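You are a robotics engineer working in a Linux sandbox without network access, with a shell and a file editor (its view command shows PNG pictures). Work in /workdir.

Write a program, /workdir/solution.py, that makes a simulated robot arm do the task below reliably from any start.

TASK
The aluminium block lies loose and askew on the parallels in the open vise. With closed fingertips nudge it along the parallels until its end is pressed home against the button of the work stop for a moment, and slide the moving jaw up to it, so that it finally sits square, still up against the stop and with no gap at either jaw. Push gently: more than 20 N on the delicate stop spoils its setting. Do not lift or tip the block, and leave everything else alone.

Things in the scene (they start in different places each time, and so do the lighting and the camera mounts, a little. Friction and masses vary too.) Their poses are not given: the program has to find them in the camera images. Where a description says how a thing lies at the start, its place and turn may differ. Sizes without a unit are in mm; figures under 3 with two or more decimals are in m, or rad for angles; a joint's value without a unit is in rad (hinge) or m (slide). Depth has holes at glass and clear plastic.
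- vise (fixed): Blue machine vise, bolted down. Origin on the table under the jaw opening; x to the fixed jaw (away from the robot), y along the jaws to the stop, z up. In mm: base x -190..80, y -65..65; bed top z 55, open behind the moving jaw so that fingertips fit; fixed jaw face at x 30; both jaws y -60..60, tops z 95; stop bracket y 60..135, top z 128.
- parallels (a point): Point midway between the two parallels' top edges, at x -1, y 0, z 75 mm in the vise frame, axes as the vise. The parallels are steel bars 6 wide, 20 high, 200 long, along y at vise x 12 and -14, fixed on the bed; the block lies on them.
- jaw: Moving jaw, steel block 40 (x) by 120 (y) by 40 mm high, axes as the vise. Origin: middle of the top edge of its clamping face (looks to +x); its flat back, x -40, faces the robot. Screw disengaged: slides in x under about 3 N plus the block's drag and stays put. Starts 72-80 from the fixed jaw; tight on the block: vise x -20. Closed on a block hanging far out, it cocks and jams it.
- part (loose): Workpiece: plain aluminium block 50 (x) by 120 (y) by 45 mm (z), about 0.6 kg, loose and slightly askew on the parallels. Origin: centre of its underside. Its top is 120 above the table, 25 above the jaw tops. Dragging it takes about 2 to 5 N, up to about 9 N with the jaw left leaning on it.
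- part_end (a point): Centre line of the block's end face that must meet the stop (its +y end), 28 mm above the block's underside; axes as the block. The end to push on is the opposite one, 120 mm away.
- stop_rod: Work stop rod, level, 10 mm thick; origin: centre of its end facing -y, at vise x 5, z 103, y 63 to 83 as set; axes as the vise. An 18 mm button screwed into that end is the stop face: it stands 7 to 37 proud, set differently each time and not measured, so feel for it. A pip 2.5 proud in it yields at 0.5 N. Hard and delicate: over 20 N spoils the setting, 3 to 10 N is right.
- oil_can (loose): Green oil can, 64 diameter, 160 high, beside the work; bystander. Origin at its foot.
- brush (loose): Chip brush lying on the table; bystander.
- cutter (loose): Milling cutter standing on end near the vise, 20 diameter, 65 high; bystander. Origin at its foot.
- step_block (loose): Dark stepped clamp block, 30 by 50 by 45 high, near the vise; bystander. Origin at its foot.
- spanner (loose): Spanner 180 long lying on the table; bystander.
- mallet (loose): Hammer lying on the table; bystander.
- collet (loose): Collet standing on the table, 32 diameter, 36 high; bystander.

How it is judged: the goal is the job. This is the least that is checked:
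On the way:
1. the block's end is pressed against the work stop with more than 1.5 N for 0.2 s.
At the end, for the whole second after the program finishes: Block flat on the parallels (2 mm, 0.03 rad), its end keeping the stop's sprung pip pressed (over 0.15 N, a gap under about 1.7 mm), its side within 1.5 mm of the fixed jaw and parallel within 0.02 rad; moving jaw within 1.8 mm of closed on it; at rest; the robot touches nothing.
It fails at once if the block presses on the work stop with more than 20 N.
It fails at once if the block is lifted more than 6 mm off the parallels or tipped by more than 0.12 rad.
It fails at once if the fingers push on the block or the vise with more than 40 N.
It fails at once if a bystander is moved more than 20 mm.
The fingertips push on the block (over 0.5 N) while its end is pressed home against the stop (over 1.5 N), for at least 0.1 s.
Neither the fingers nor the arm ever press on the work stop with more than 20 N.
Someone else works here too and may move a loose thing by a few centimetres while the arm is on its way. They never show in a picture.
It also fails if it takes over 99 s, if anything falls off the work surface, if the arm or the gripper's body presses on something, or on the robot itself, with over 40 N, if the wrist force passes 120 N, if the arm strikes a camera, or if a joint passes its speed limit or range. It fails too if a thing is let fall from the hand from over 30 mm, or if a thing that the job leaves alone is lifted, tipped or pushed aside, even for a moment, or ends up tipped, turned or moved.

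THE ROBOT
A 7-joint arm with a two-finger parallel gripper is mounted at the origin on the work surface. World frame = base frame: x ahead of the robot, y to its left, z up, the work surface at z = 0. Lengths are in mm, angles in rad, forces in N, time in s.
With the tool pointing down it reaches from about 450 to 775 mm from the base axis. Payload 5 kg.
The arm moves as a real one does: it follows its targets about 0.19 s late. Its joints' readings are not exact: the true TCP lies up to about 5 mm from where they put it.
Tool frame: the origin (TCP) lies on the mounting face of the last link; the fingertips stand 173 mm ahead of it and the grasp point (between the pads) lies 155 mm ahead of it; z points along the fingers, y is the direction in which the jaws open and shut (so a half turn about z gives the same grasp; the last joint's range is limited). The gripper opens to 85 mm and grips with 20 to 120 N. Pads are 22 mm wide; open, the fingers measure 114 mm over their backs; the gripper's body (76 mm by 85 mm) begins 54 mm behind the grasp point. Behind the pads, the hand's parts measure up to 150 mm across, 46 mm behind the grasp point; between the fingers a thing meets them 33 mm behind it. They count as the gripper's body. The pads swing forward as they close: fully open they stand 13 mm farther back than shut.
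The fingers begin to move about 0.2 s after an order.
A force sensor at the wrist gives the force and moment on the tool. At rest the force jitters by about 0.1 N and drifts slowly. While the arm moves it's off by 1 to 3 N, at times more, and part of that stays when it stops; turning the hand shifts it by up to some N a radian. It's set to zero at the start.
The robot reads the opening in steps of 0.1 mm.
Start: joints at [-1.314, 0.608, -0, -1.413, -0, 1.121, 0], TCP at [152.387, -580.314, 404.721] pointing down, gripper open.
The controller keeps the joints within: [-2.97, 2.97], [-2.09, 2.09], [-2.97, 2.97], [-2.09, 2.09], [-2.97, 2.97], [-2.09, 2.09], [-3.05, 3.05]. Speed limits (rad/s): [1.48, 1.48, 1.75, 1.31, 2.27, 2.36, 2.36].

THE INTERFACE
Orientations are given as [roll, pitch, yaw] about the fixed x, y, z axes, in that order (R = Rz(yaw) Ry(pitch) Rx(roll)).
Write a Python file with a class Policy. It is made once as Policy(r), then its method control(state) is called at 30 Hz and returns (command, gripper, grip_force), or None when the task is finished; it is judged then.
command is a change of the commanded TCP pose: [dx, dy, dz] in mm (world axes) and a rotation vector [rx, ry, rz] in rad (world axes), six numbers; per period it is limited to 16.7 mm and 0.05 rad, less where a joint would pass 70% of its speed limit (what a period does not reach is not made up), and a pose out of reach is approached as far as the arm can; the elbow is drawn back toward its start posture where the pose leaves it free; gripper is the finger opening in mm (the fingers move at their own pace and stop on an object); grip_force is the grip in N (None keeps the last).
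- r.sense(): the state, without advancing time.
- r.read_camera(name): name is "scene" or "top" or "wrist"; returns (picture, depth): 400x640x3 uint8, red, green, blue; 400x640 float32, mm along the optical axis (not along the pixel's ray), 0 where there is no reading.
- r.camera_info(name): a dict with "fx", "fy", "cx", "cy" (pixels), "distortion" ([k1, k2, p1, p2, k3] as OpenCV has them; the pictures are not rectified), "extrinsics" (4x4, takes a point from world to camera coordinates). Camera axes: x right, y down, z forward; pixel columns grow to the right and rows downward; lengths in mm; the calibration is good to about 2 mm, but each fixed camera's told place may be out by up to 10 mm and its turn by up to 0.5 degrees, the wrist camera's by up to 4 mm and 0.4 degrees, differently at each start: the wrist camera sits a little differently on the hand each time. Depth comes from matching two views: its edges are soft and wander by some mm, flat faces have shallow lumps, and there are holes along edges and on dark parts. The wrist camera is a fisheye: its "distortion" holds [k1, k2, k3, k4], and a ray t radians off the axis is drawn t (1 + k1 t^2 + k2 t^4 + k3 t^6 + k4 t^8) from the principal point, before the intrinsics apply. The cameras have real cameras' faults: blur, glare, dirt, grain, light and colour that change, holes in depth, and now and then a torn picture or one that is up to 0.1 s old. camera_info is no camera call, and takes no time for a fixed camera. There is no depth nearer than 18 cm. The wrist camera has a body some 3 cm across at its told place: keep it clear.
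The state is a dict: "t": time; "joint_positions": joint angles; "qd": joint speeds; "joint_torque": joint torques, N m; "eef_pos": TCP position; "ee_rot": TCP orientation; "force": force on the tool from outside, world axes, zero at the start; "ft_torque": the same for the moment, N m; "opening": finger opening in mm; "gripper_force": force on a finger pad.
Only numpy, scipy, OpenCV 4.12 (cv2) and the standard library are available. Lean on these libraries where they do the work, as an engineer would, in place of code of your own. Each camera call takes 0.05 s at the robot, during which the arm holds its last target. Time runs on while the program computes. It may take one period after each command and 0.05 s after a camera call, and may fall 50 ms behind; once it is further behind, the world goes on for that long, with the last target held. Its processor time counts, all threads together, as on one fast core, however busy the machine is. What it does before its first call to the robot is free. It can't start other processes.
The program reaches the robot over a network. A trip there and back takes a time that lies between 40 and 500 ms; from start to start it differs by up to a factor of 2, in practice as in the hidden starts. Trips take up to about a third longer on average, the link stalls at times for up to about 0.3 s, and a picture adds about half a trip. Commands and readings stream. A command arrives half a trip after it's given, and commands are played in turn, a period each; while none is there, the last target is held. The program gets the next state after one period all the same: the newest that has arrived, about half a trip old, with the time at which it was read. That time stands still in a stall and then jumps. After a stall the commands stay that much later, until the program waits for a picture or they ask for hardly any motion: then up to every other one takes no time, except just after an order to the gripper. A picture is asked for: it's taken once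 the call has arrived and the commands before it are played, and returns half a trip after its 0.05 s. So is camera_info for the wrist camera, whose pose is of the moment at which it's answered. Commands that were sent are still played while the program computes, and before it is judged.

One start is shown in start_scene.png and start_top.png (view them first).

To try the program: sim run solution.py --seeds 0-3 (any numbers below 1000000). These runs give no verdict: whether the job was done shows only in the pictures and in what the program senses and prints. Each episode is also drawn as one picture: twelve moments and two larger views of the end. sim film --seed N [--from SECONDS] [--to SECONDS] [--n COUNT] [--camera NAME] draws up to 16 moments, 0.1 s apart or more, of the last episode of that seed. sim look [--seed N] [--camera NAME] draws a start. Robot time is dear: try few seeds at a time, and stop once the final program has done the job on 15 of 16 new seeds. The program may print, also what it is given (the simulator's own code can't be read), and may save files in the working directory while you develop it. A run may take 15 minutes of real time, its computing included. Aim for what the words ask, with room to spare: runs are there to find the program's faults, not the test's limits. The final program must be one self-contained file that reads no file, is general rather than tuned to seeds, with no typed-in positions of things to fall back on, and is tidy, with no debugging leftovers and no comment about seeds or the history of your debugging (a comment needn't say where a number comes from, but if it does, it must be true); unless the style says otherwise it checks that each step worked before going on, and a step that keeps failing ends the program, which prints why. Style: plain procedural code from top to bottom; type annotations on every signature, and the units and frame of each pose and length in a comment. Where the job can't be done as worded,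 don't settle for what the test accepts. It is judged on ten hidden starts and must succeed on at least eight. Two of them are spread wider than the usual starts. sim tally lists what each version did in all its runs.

View /workdir/start_scene.png

View /workdir/start_top.png

```bash
cd /workdir; ls -la; sim --help; sim run --help; sim film --help; sim look --help; nproc; python3 -V
```

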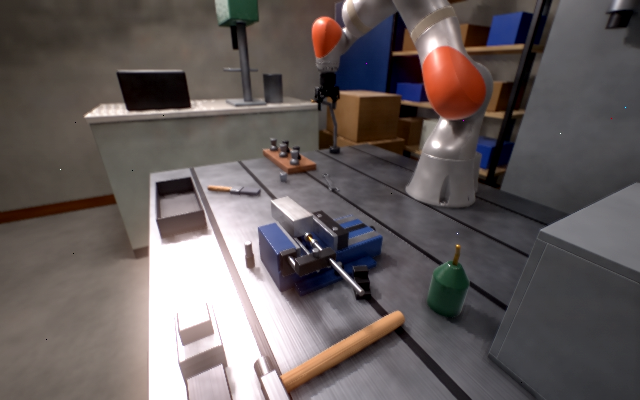

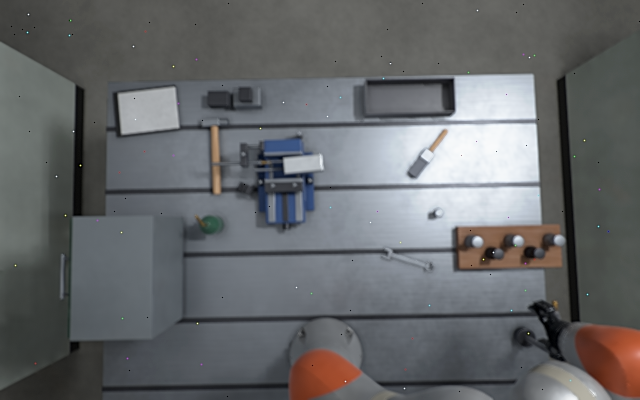

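```text
total 540
drwxr-xr-x  3 agent agent   4096 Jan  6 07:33 .
drwxr-xr-x 23 root  root    4096 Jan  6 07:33 ..
drwxr-xr-x  2 agent agent   4096 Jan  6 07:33 pics
-rw-r--r--  1 agent agent 307274 Jan  1  1970 start_scene.png
-rw-r--r--  1 agent agent 228944 Jan  1  1970 start_top.png
usage: sim [-h] {run,look,film,tally} ...

positional arguments:
  {run,look,film,tally}

options:
  -h, --help            show this help message and exit
usage: sim run [-h] [--seeds SEEDS] [--film] program

positional arguments:
  program

options:
  -h, --help     show this help message and exit
  --seeds SEEDS
  --film
usage: sim film [-h] [--seed SEED] [--from START] [--to STOP] [--n N]
                [--camera CAMERA]

options:
  -h, --help       show this help message and exit
  --seed SEED
  --from START
  --to STOP
  --n N
  --camera CAMERA
usage: sim look [-h] [--seed SEED] [--camera CAMERA]

options:
  -h, --help       show this help message and exit
  --seed SEED
  --camera CAMERA
4
Python 3.13.15
```

```bash
cd /workdir; for s in 1 2 3; do sim look --seed $s; done; sim look --seed 1 --camera wrist; ls pics; python3 -c "import matplotlib; print(matplotlib.__version__)"; pip list 2>/dev/null
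```

```text
picture: /workdir/pics/look_1.png
picture: /workdir/pics/look_2.png
picture: /workdir/pics/look_3.png
picture: /workdir/pics/look_4.png
look_1.png
look_2.png
look_3.png
look_4.png
Traceback (most recent call last):
  File "<string>", line 1, in <module>
    import matplotlib; print(matplotlib.__version__)
    ^^^^^^^^^^^^^^^^^
ModuleNotFoundError: No module named 'matplotlib'
```

View /workdir/pics/look_1.png

View /workdir/pics/look_2.png

View /workdir/pics/look_3.png

View /workdir/pics/look_4.png

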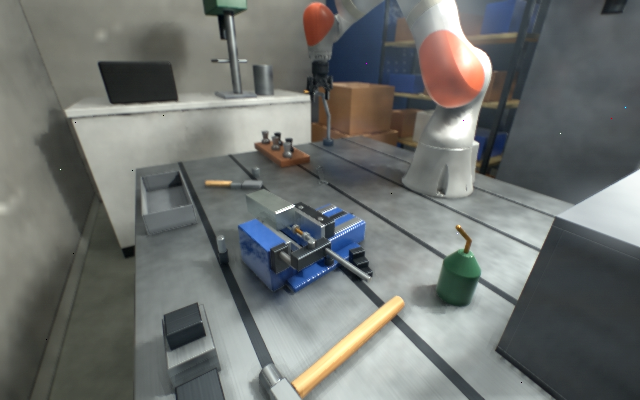

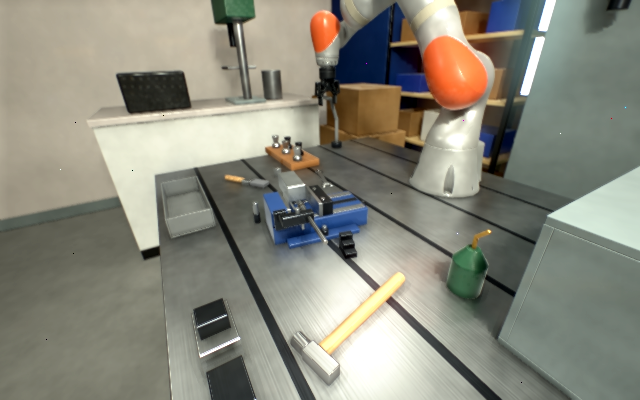

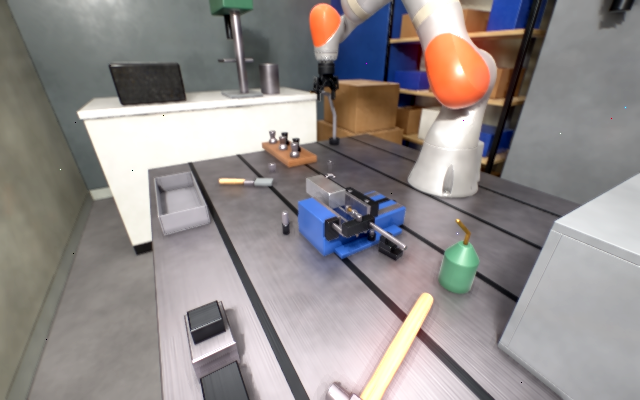

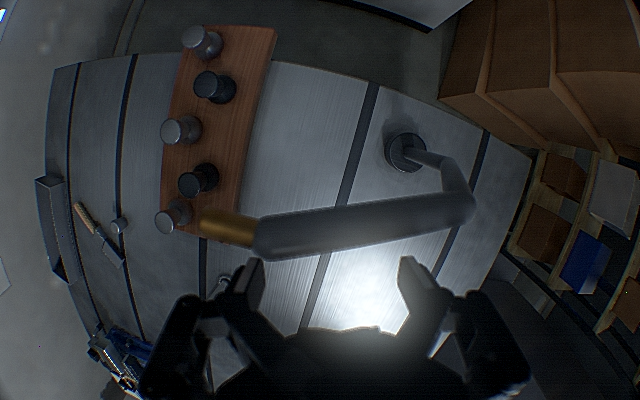

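```bash
cd /workdir; mkdir -p dev data; cat > dev/grab.py <<'E'
import numpy as np, pickle, time, os
class Policy:
    def __init__(s, r):
        s.r=r
        d={}
        st=r.sense(); print(st)
        for n in ["top","scene","wrist"]:
            d[n]=(r.read_camera(n), r.camera_info(n)); print(n, d[n][1], r.sense()['t'])
        d['st']=st
        k=len(os.listdir('/workdir/data'))
        pickle.dump(d,open('/workdir/data/g%d.pkl'%k,'wb'))
    def control(s, st):
        return None
E
sim run dev/grab.py --seeds 1; ls data
```

```text
seed 1: ran (1.8 s)
  peaks (forces smoothed over 0.04 s; joint_speed as a share of its limit): {'wrist_N': 0.03, 'joint_speed': 0.0}
  printed:
    {'t': 0.0, 'joint_positions': array([-1.31399975e+00,  6.07800879e-01,  2.27245567e-07, -1.41320058e+00,
            3.32603067e-07,  1.12060229e+00, -5.14768586e-07]), 'qd': array([-0.00111311, -0.00031007,  0.00159156,  0.00085227,  0.00117456,
            0.00057785,  0.0006968 ]), 'joint_torque': array([-9.38331201e-03, -5.82060547e+01, -4.85356269e-01,  2.38203409e+01,
           -6.30749162e-01,  2.74492832e-02,  1.00706787e-02]), 'eef_pos': array([ 152.38729152, -580.31392077,  404.72035815]), 'ee_rot': array([-3.14159222e+00,  1.11005856e-05, -1.31399920e+00]), 'force': array([0., 0., 0.]), 'ft_torque': array([ 0.00322828, -0.00738617,  0.00218527]), 'gripper_force': 0.0, 'opening': 85.40999999999998}
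    top {'fx': 382.3, 'fy': 382.3, 'cx': 320.9, 'cy': 198.3, 'distortion': array([0., 0., 0., 0., 0.]), 'extrinsics': array([[-2.00157288e-02, -9.99787131e-01, -5.00625057e-03,
             3.52088347e+01],
           [-9.97285837e-01,  2.03200088e-02, -7.07676260e-02,
             5.26856290e+02],
           [ 7.08542888e-02,  3.57619718e-03, -9.97480266e-01,
             1.27084191e+03],
           [ 0.00000000e+00,  0.00000000e+00,  0.00000000e+00,
             1.00000000e+00]])} 0.1083
    scene {'fx': 273.29629629629625, 'fy': 273.29629629629625, 'cx': 319.5, 'cy': 199.5, 'distortion': array([-0.0058,  0.0002,  0.    ,  0.    ,  0.    ]), 'extrinsics': array([[-8.58381945e-01,  5.12967142e-01,  6.71924084e-03,
             4.30920800e+02],
           [ 2.26089827e-01,  3.90023294e-01, -8.92617063e-01,
            -6.58720936e+01],
           [-4.60503884e-01, -7.64687218e-01, -4.50765605e-01,
             1.00250651e+03],
           [ 0.00000000e+00,  0.00000000e+00,  0.00000000e+00,
             1.00000000e+00]])} 0.2583
    wrist {'fx': 246.68800000000002, 'fy': 246.68000000000004, 'cx': 319.104, 'cy': 209.38000000000002, 'distortion': array([-2.257e-02,  2.700e-03, -1.720e-03, -2.000e-05]), 'extrinsics': array([[-9.67400678e-01, -2.53248358e-01,  1.09384533e-03,
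             1.07247497e+01],
           [-2.40082959e-01,  9.18466780e-01,  3.14291181e-01,
             5.29084352e+02],
           [-8.05983861e-02,  3.03782888e-01, -9.49326001e-01,
             5.70422781e+02],
           [ 0.00000000e+00,  0.00000000e+00,  0.00000000e+00,
             1.00000000e+00]])} 0.4667
1 run
g0.pkl
```

```bash
cd /workdir; cat > dev/v1.py <<'E'
import pickle, numpy as np, cv2
from scipy.spatial.transform import Rotation as Rot
np.set_printoptions(precision=3,suppress=True)
d=pickle.load(open('data/g0.pkl','rb'))
def cloud(dep,info,fish=False):
    K=np.array([[info['fx'],0,info['cx']],[0,info['fy'],info['cy']],[0,0,1]])
    u,v=np.meshgrid(np.arange(640.),np.arange(400.))
    p=np.stack([u,v],-1).reshape(-1,1,2)
    n=(cv2.fisheye.undistortPoints(p,K,info['distortion']) if fish else cv2.undistortPoints(p,K,info['distortion'])).reshape(400,640,2)
    P=np.dstack([n*dep[...,None],dep])
    T=np.linalg.inv(info['extrinsics'])
    return P@T[:3,:3].T+T[:3,3]
out=[]
for n in ['top','scene','wrist']:
    (im,dep),info=d[n]
    P=cloud(dep,info,n=='wrist')
    h=cv2.applyColorMap(np.clip(P[...,2]/(200 if n!='wrist' else 400)*255,0,255).astype(np.uint8),cv2.COLORMAP_TURBO); h[dep==0]=0
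    out.append(np.hstack([im[...,::-1],h]))
    if n=='top':
        cv2.imwrite('pics/z.png',cv2.resize(np.hstack([im[100:260,200:380,::-1],h[100:260,200:380]]),None,fx=4,fy=4,interpolation=cv2.INTER_NEAREST))
cv2.imwrite('pics/a.png',np.vstack(out))
st=d['st'];T=np.eye(4);T[:3,:3]=Rot.from_euler('xyz',st['ee_rot']).as_matrix();T[:3,3]=st['eef_pos']
print(np.linalg.inv(T)@np.linalg.inv(d['wrist'][1]['extrinsics']))
for n in ['top','scene']: print(np.linalg.inv(d[n][1]['extrinsics'])[:3,3])
E
python3 dev/v1.py
```

View /workdir/pics/a.png

View /workdir/pics/z.png

```text
[[ -0.001  -0.949  -0.314  81.573]
 [  1.     -0.001   0.001 -10.617]
 [ -0.001  -0.314   0.949  29.501]
 [  0.      0.      0.      1.   ]]
[ 436.086   19.951 1305.1  ]
[846.446 571.247 390.201]
```

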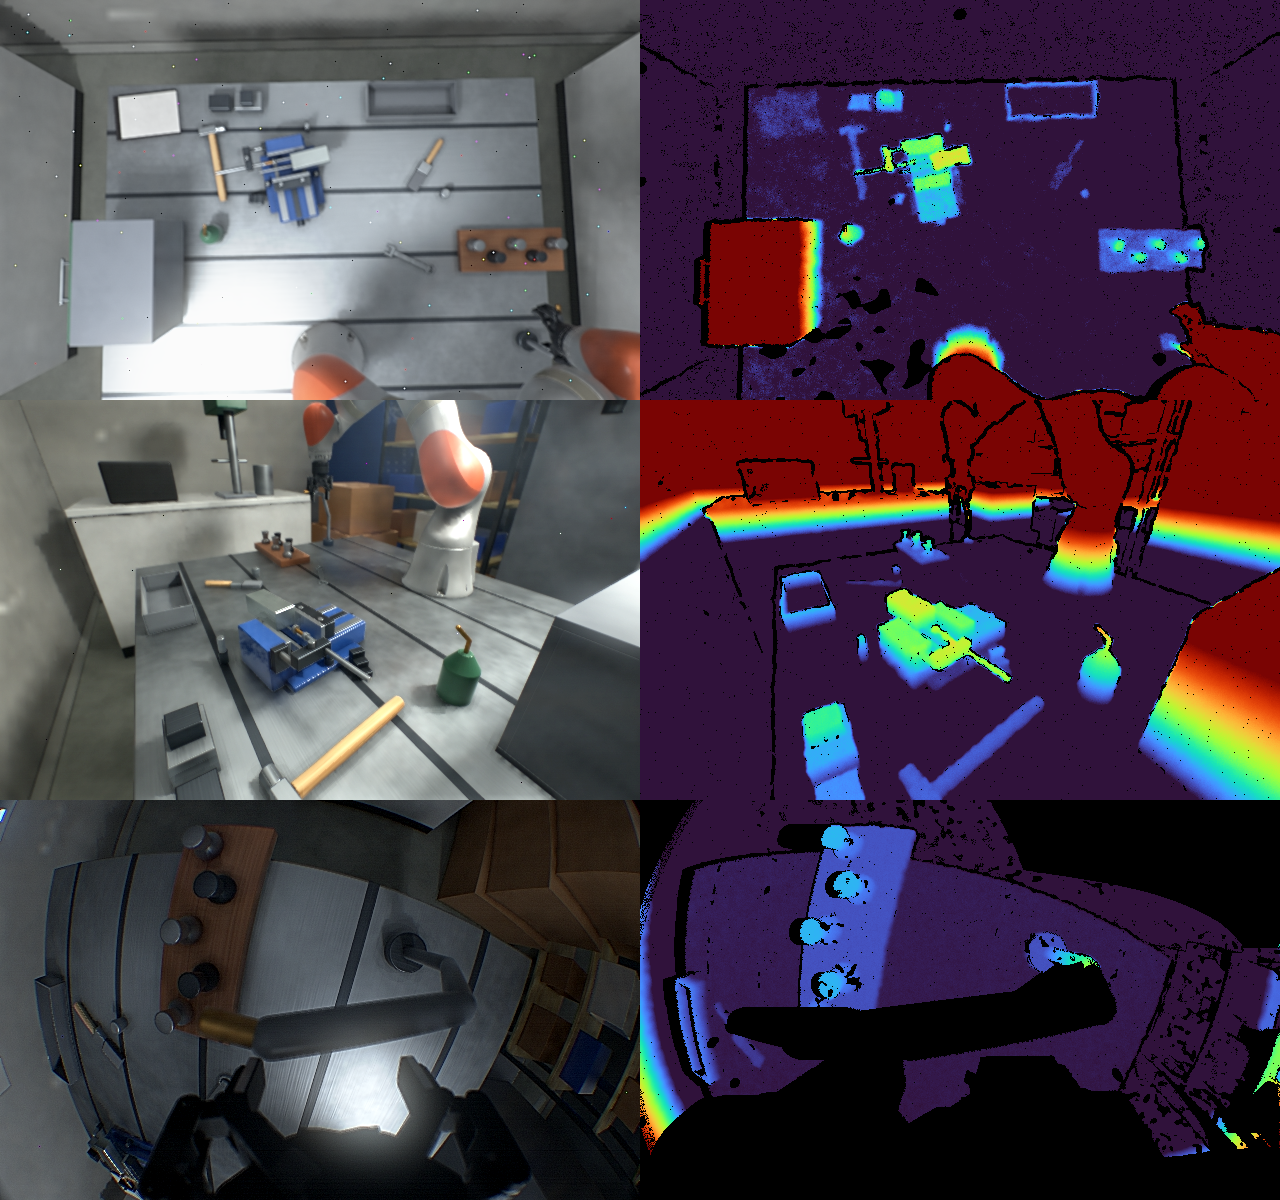

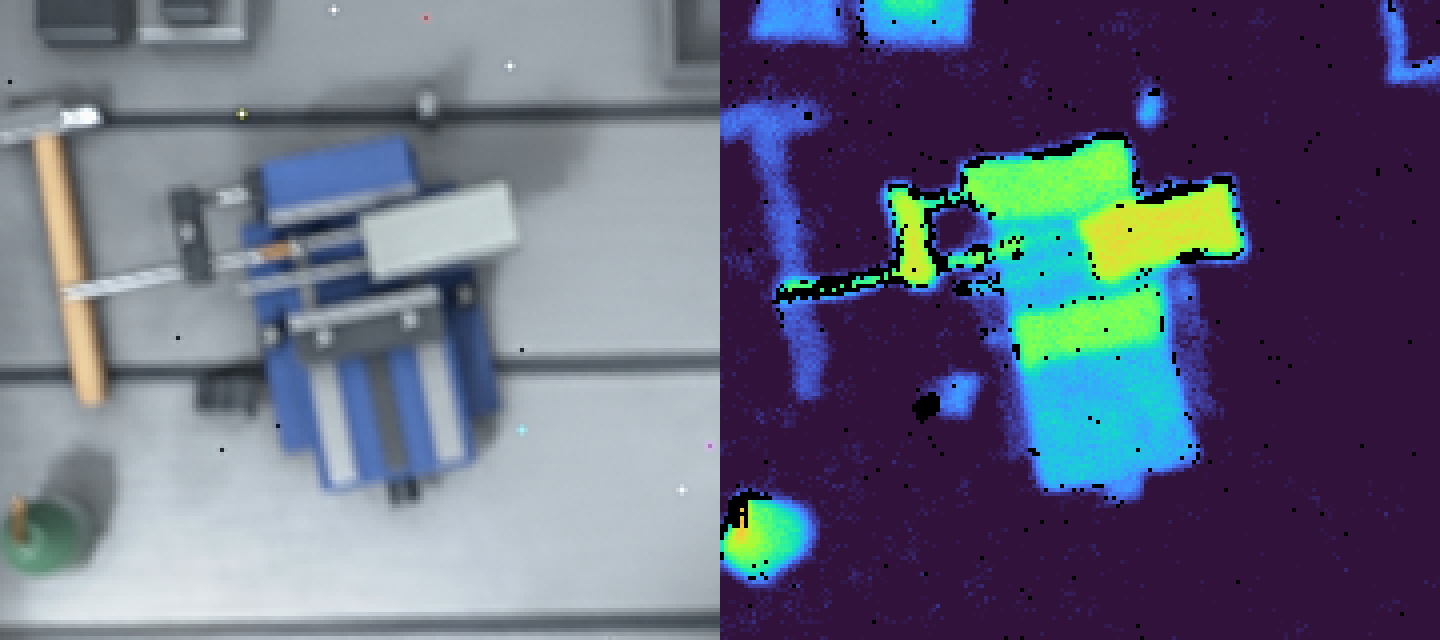

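```bash
cd /workdir; cat > dev/base.py <<'E'
import numpy as np, cv2, pickle, os, time
from scipy.spatial.transform import Rotation as Rot
np.set_printoptions(precision=2,suppress=True,linewidth=150)
DT=1/30
def rays(info,fish):
    K=np.array([[info['fx'],0,info['cx']],[0,info['fy'],info['cy']],[0,0,1]])
    u,v=np.meshgrid(np.arange(640.),np.arange(400.))
    p=np.stack([u,v],-1).reshape(-1,1,2)
    D=np.asarray(info['distortion'],float)
    n=(cv2.fisheye.undistortPoints(p,K,D) if fish else cv2.undistortPoints(p,K,D)).reshape(400,640,2)
    return np.dstack([n,np.ones((400,640))])
def cloud(dep,info,fish=False):
    T=np.linalg.inv(info['extrinsics'])
    return (rays(info,fish)*dep[...,None])@T[:3,:3].T+T[:3,3]
def rz(a): return np.array([[np.cos(a),-np.sin(a),0],[np.sin(a),np.cos(a),0],[0,0,1]])
BOX=[(-190,80,-55,55,55),(30,80,-60,60,95),(-86,-46,-60,60,95),(-5,60,115,135,125)]
def coarse(P):
    c=4.;x0,y0,nx,ny=200,-560,200,280
    P=P[(P[:,2]>-40)&(P[:,2]<200)]
    i=((P[:,0]-x0)/c).astype(int);j=((P[:,1]-y0)/c).astype(int)
    ok=(P[:,0]>x0)&(i<nx)&(P[:,1]>y0)&(j<ny)
    H=np.full((nx,ny),-99,np.float32);np.maximum.at(H,(i[ok],j[ok]),P[ok,2])
    H=np.where(H<-90,cv2.dilate(H,np.ones((3,3))),H);H=np.clip(H,0,130)
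    g=np.arange(-56,57)*c
    X,Y=np.meshgrid(g,g,indexing='ij')
    best=[]
    for a in np.arange(-0.9,0.91,0.03):
        x=np.cos(a)*X+np.sin(a)*Y-50;y=-np.sin(a)*X+np.cos(a)*Y
        T=np.zeros_like(X,np.float32)
        for b in BOX: T[(x>b[0])&(x<b[1])&(y>b[2])&(y<b[3])]=b[4]
        M=(x>-215)&(x<105)&(y>-95)&(y<145)&~((x>-40)&(x<28))
        s=cv2.matchTemplate(H,T,cv2.TM_SQDIFF,mask=M.astype(np.float32))/M.sum()
        k=np.unravel_index(s.argmin(),s.shape)
        best.append((s.min()**.5,a,x0+(k[0]+56.5)*c+50*np.cos(a),y0+(k[1]+56.5)*c+50*np.sin(a)))
    return min(best)
class Arm:
    def __init__(s,r):
        s.r=r;s.st=r.sense();s.p=s.st['eef_pos'].copy();s.R=Rot.from_euler('xyz',s.st['ee_rot']);s.g=85;s.gf=40;s.log=[];s.tag=''
        s.yaw=s.st['ee_rot'][2]
    def step(s,p,yaw):
        R=Rot.from_euler('xyz',[np.pi,0,yaw])
        cmd=np.r_[p-s.p,(R*s.R.inv()).as_rotvec()]
        s.p=np.array(p,float);s.R=R;s.yaw=yaw
        s.st=yield (cmd,s.g,s.gf)
        s.log.append((s.tag,s.p.copy(),yaw,s.st))
    def move(s,p,yaw,v=250,w=1.0,polar=False):
        p0=s.p.copy();y0=s.yaw;p=np.array(p,float)
        d=np.linalg.norm(p-p0)
        n=int(max(1.5*d/v,1.5*abs(yaw-y0)/w,(6*d/1000)**.5,.2)/DT)+1
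        for k in range(1,n+1):
            u=k/n;u=u*u*(3-2*u)
            q=p0+u*(p-p0)
            if polar:
                a=(1-u)*np.arctan2(p0[1],p0[0])+u*np.arctan2(p[1],p[0]);rr=(1-u)*np.hypot(*p0[:2])+u*np.hypot(*p[:2])
                q[:2]=rr*np.cos(a),rr*np.sin(a)
            yield from s.step(q,y0+u*(yaw-y0))
    def wait(s,t):
        for _ in range(int(t/DT)): yield from s.step(s.p,s.yaw)
E
cat > dev/t1.py <<'E'
import sys;sys.path.insert(0,'dev')
from base import *
d=pickle.load(open('data/g0.pkl','rb'))
(im,dep),info=d['top']
t=time.time();print(coarse(cloud(dep,info)[dep>0]),time.time()-t)
E
python3 dev/t1.py
cat > dev/e1_.py <<'E'
def job(r):
    A=Arm(r);D={'views':[]}
    D['top']=(r.read_camera('top'),r.camera_info('top'))
    D['scene']=(r.read_camera('scene'),r.camera_info('scene'))
    (im,dep),info=D['top']
    s,a,x,y=coarse(cloud(dep,info)[dep>0]);print(s,a,x,y,r.sense()['t']);D['vise']=(x,y,a)
    o=np.array([x,y,0])
    yield from A.move(A.p+[0,0,90],A.yaw)
    A.g=0
    first=True
    for dy,cam,z in [(0,(20,0),420),(np.pi/2,(0,10),420),(np.pi/2,(0,10),370),(-np.pi/2,(0,-40),420)]:
        p=o+rz(a)@np.array([*cam,0])-rz(a+dy)@np.array([40,0,0])+[0,0,z]
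        if first:
            yield from A.move([*p[:2],A.p[2]],a+dy,v=450,w=.8,polar=True);first=False
        yield from A.move(p,a+dy,w=1.3)
        yield from A.wait(.8)
        print(A.st['t'],A.st['eef_pos']-A.p,A.st['ee_rot'],A.yaw,A.st['force'],A.st['opening'])
        D['views'].append((r.read_camera('wrist'),r.camera_info('wrist'),A.st))
    D['log']=A.log
    pickle.dump(D,open('/workdir/data/v%d.pkl'%len(os.listdir('/workdir/data')),'wb'))
class Policy:
    def __init__(s,r): s.g=job(r);s.first=True
    def control(s,st):
        try:
            if s.first: s.first=False;return next(s.g)
            return s.g.send(st)
        except StopIteration: return None
E
cat dev/base.py dev/e1_.py > dev/e1.py
```

```text
(np.float64(23.700054695983145), np.float64(0.1500000000000009), np.float64(647.4385538968021), np.float64(129.47190662368)) 0.24285030364990234
```

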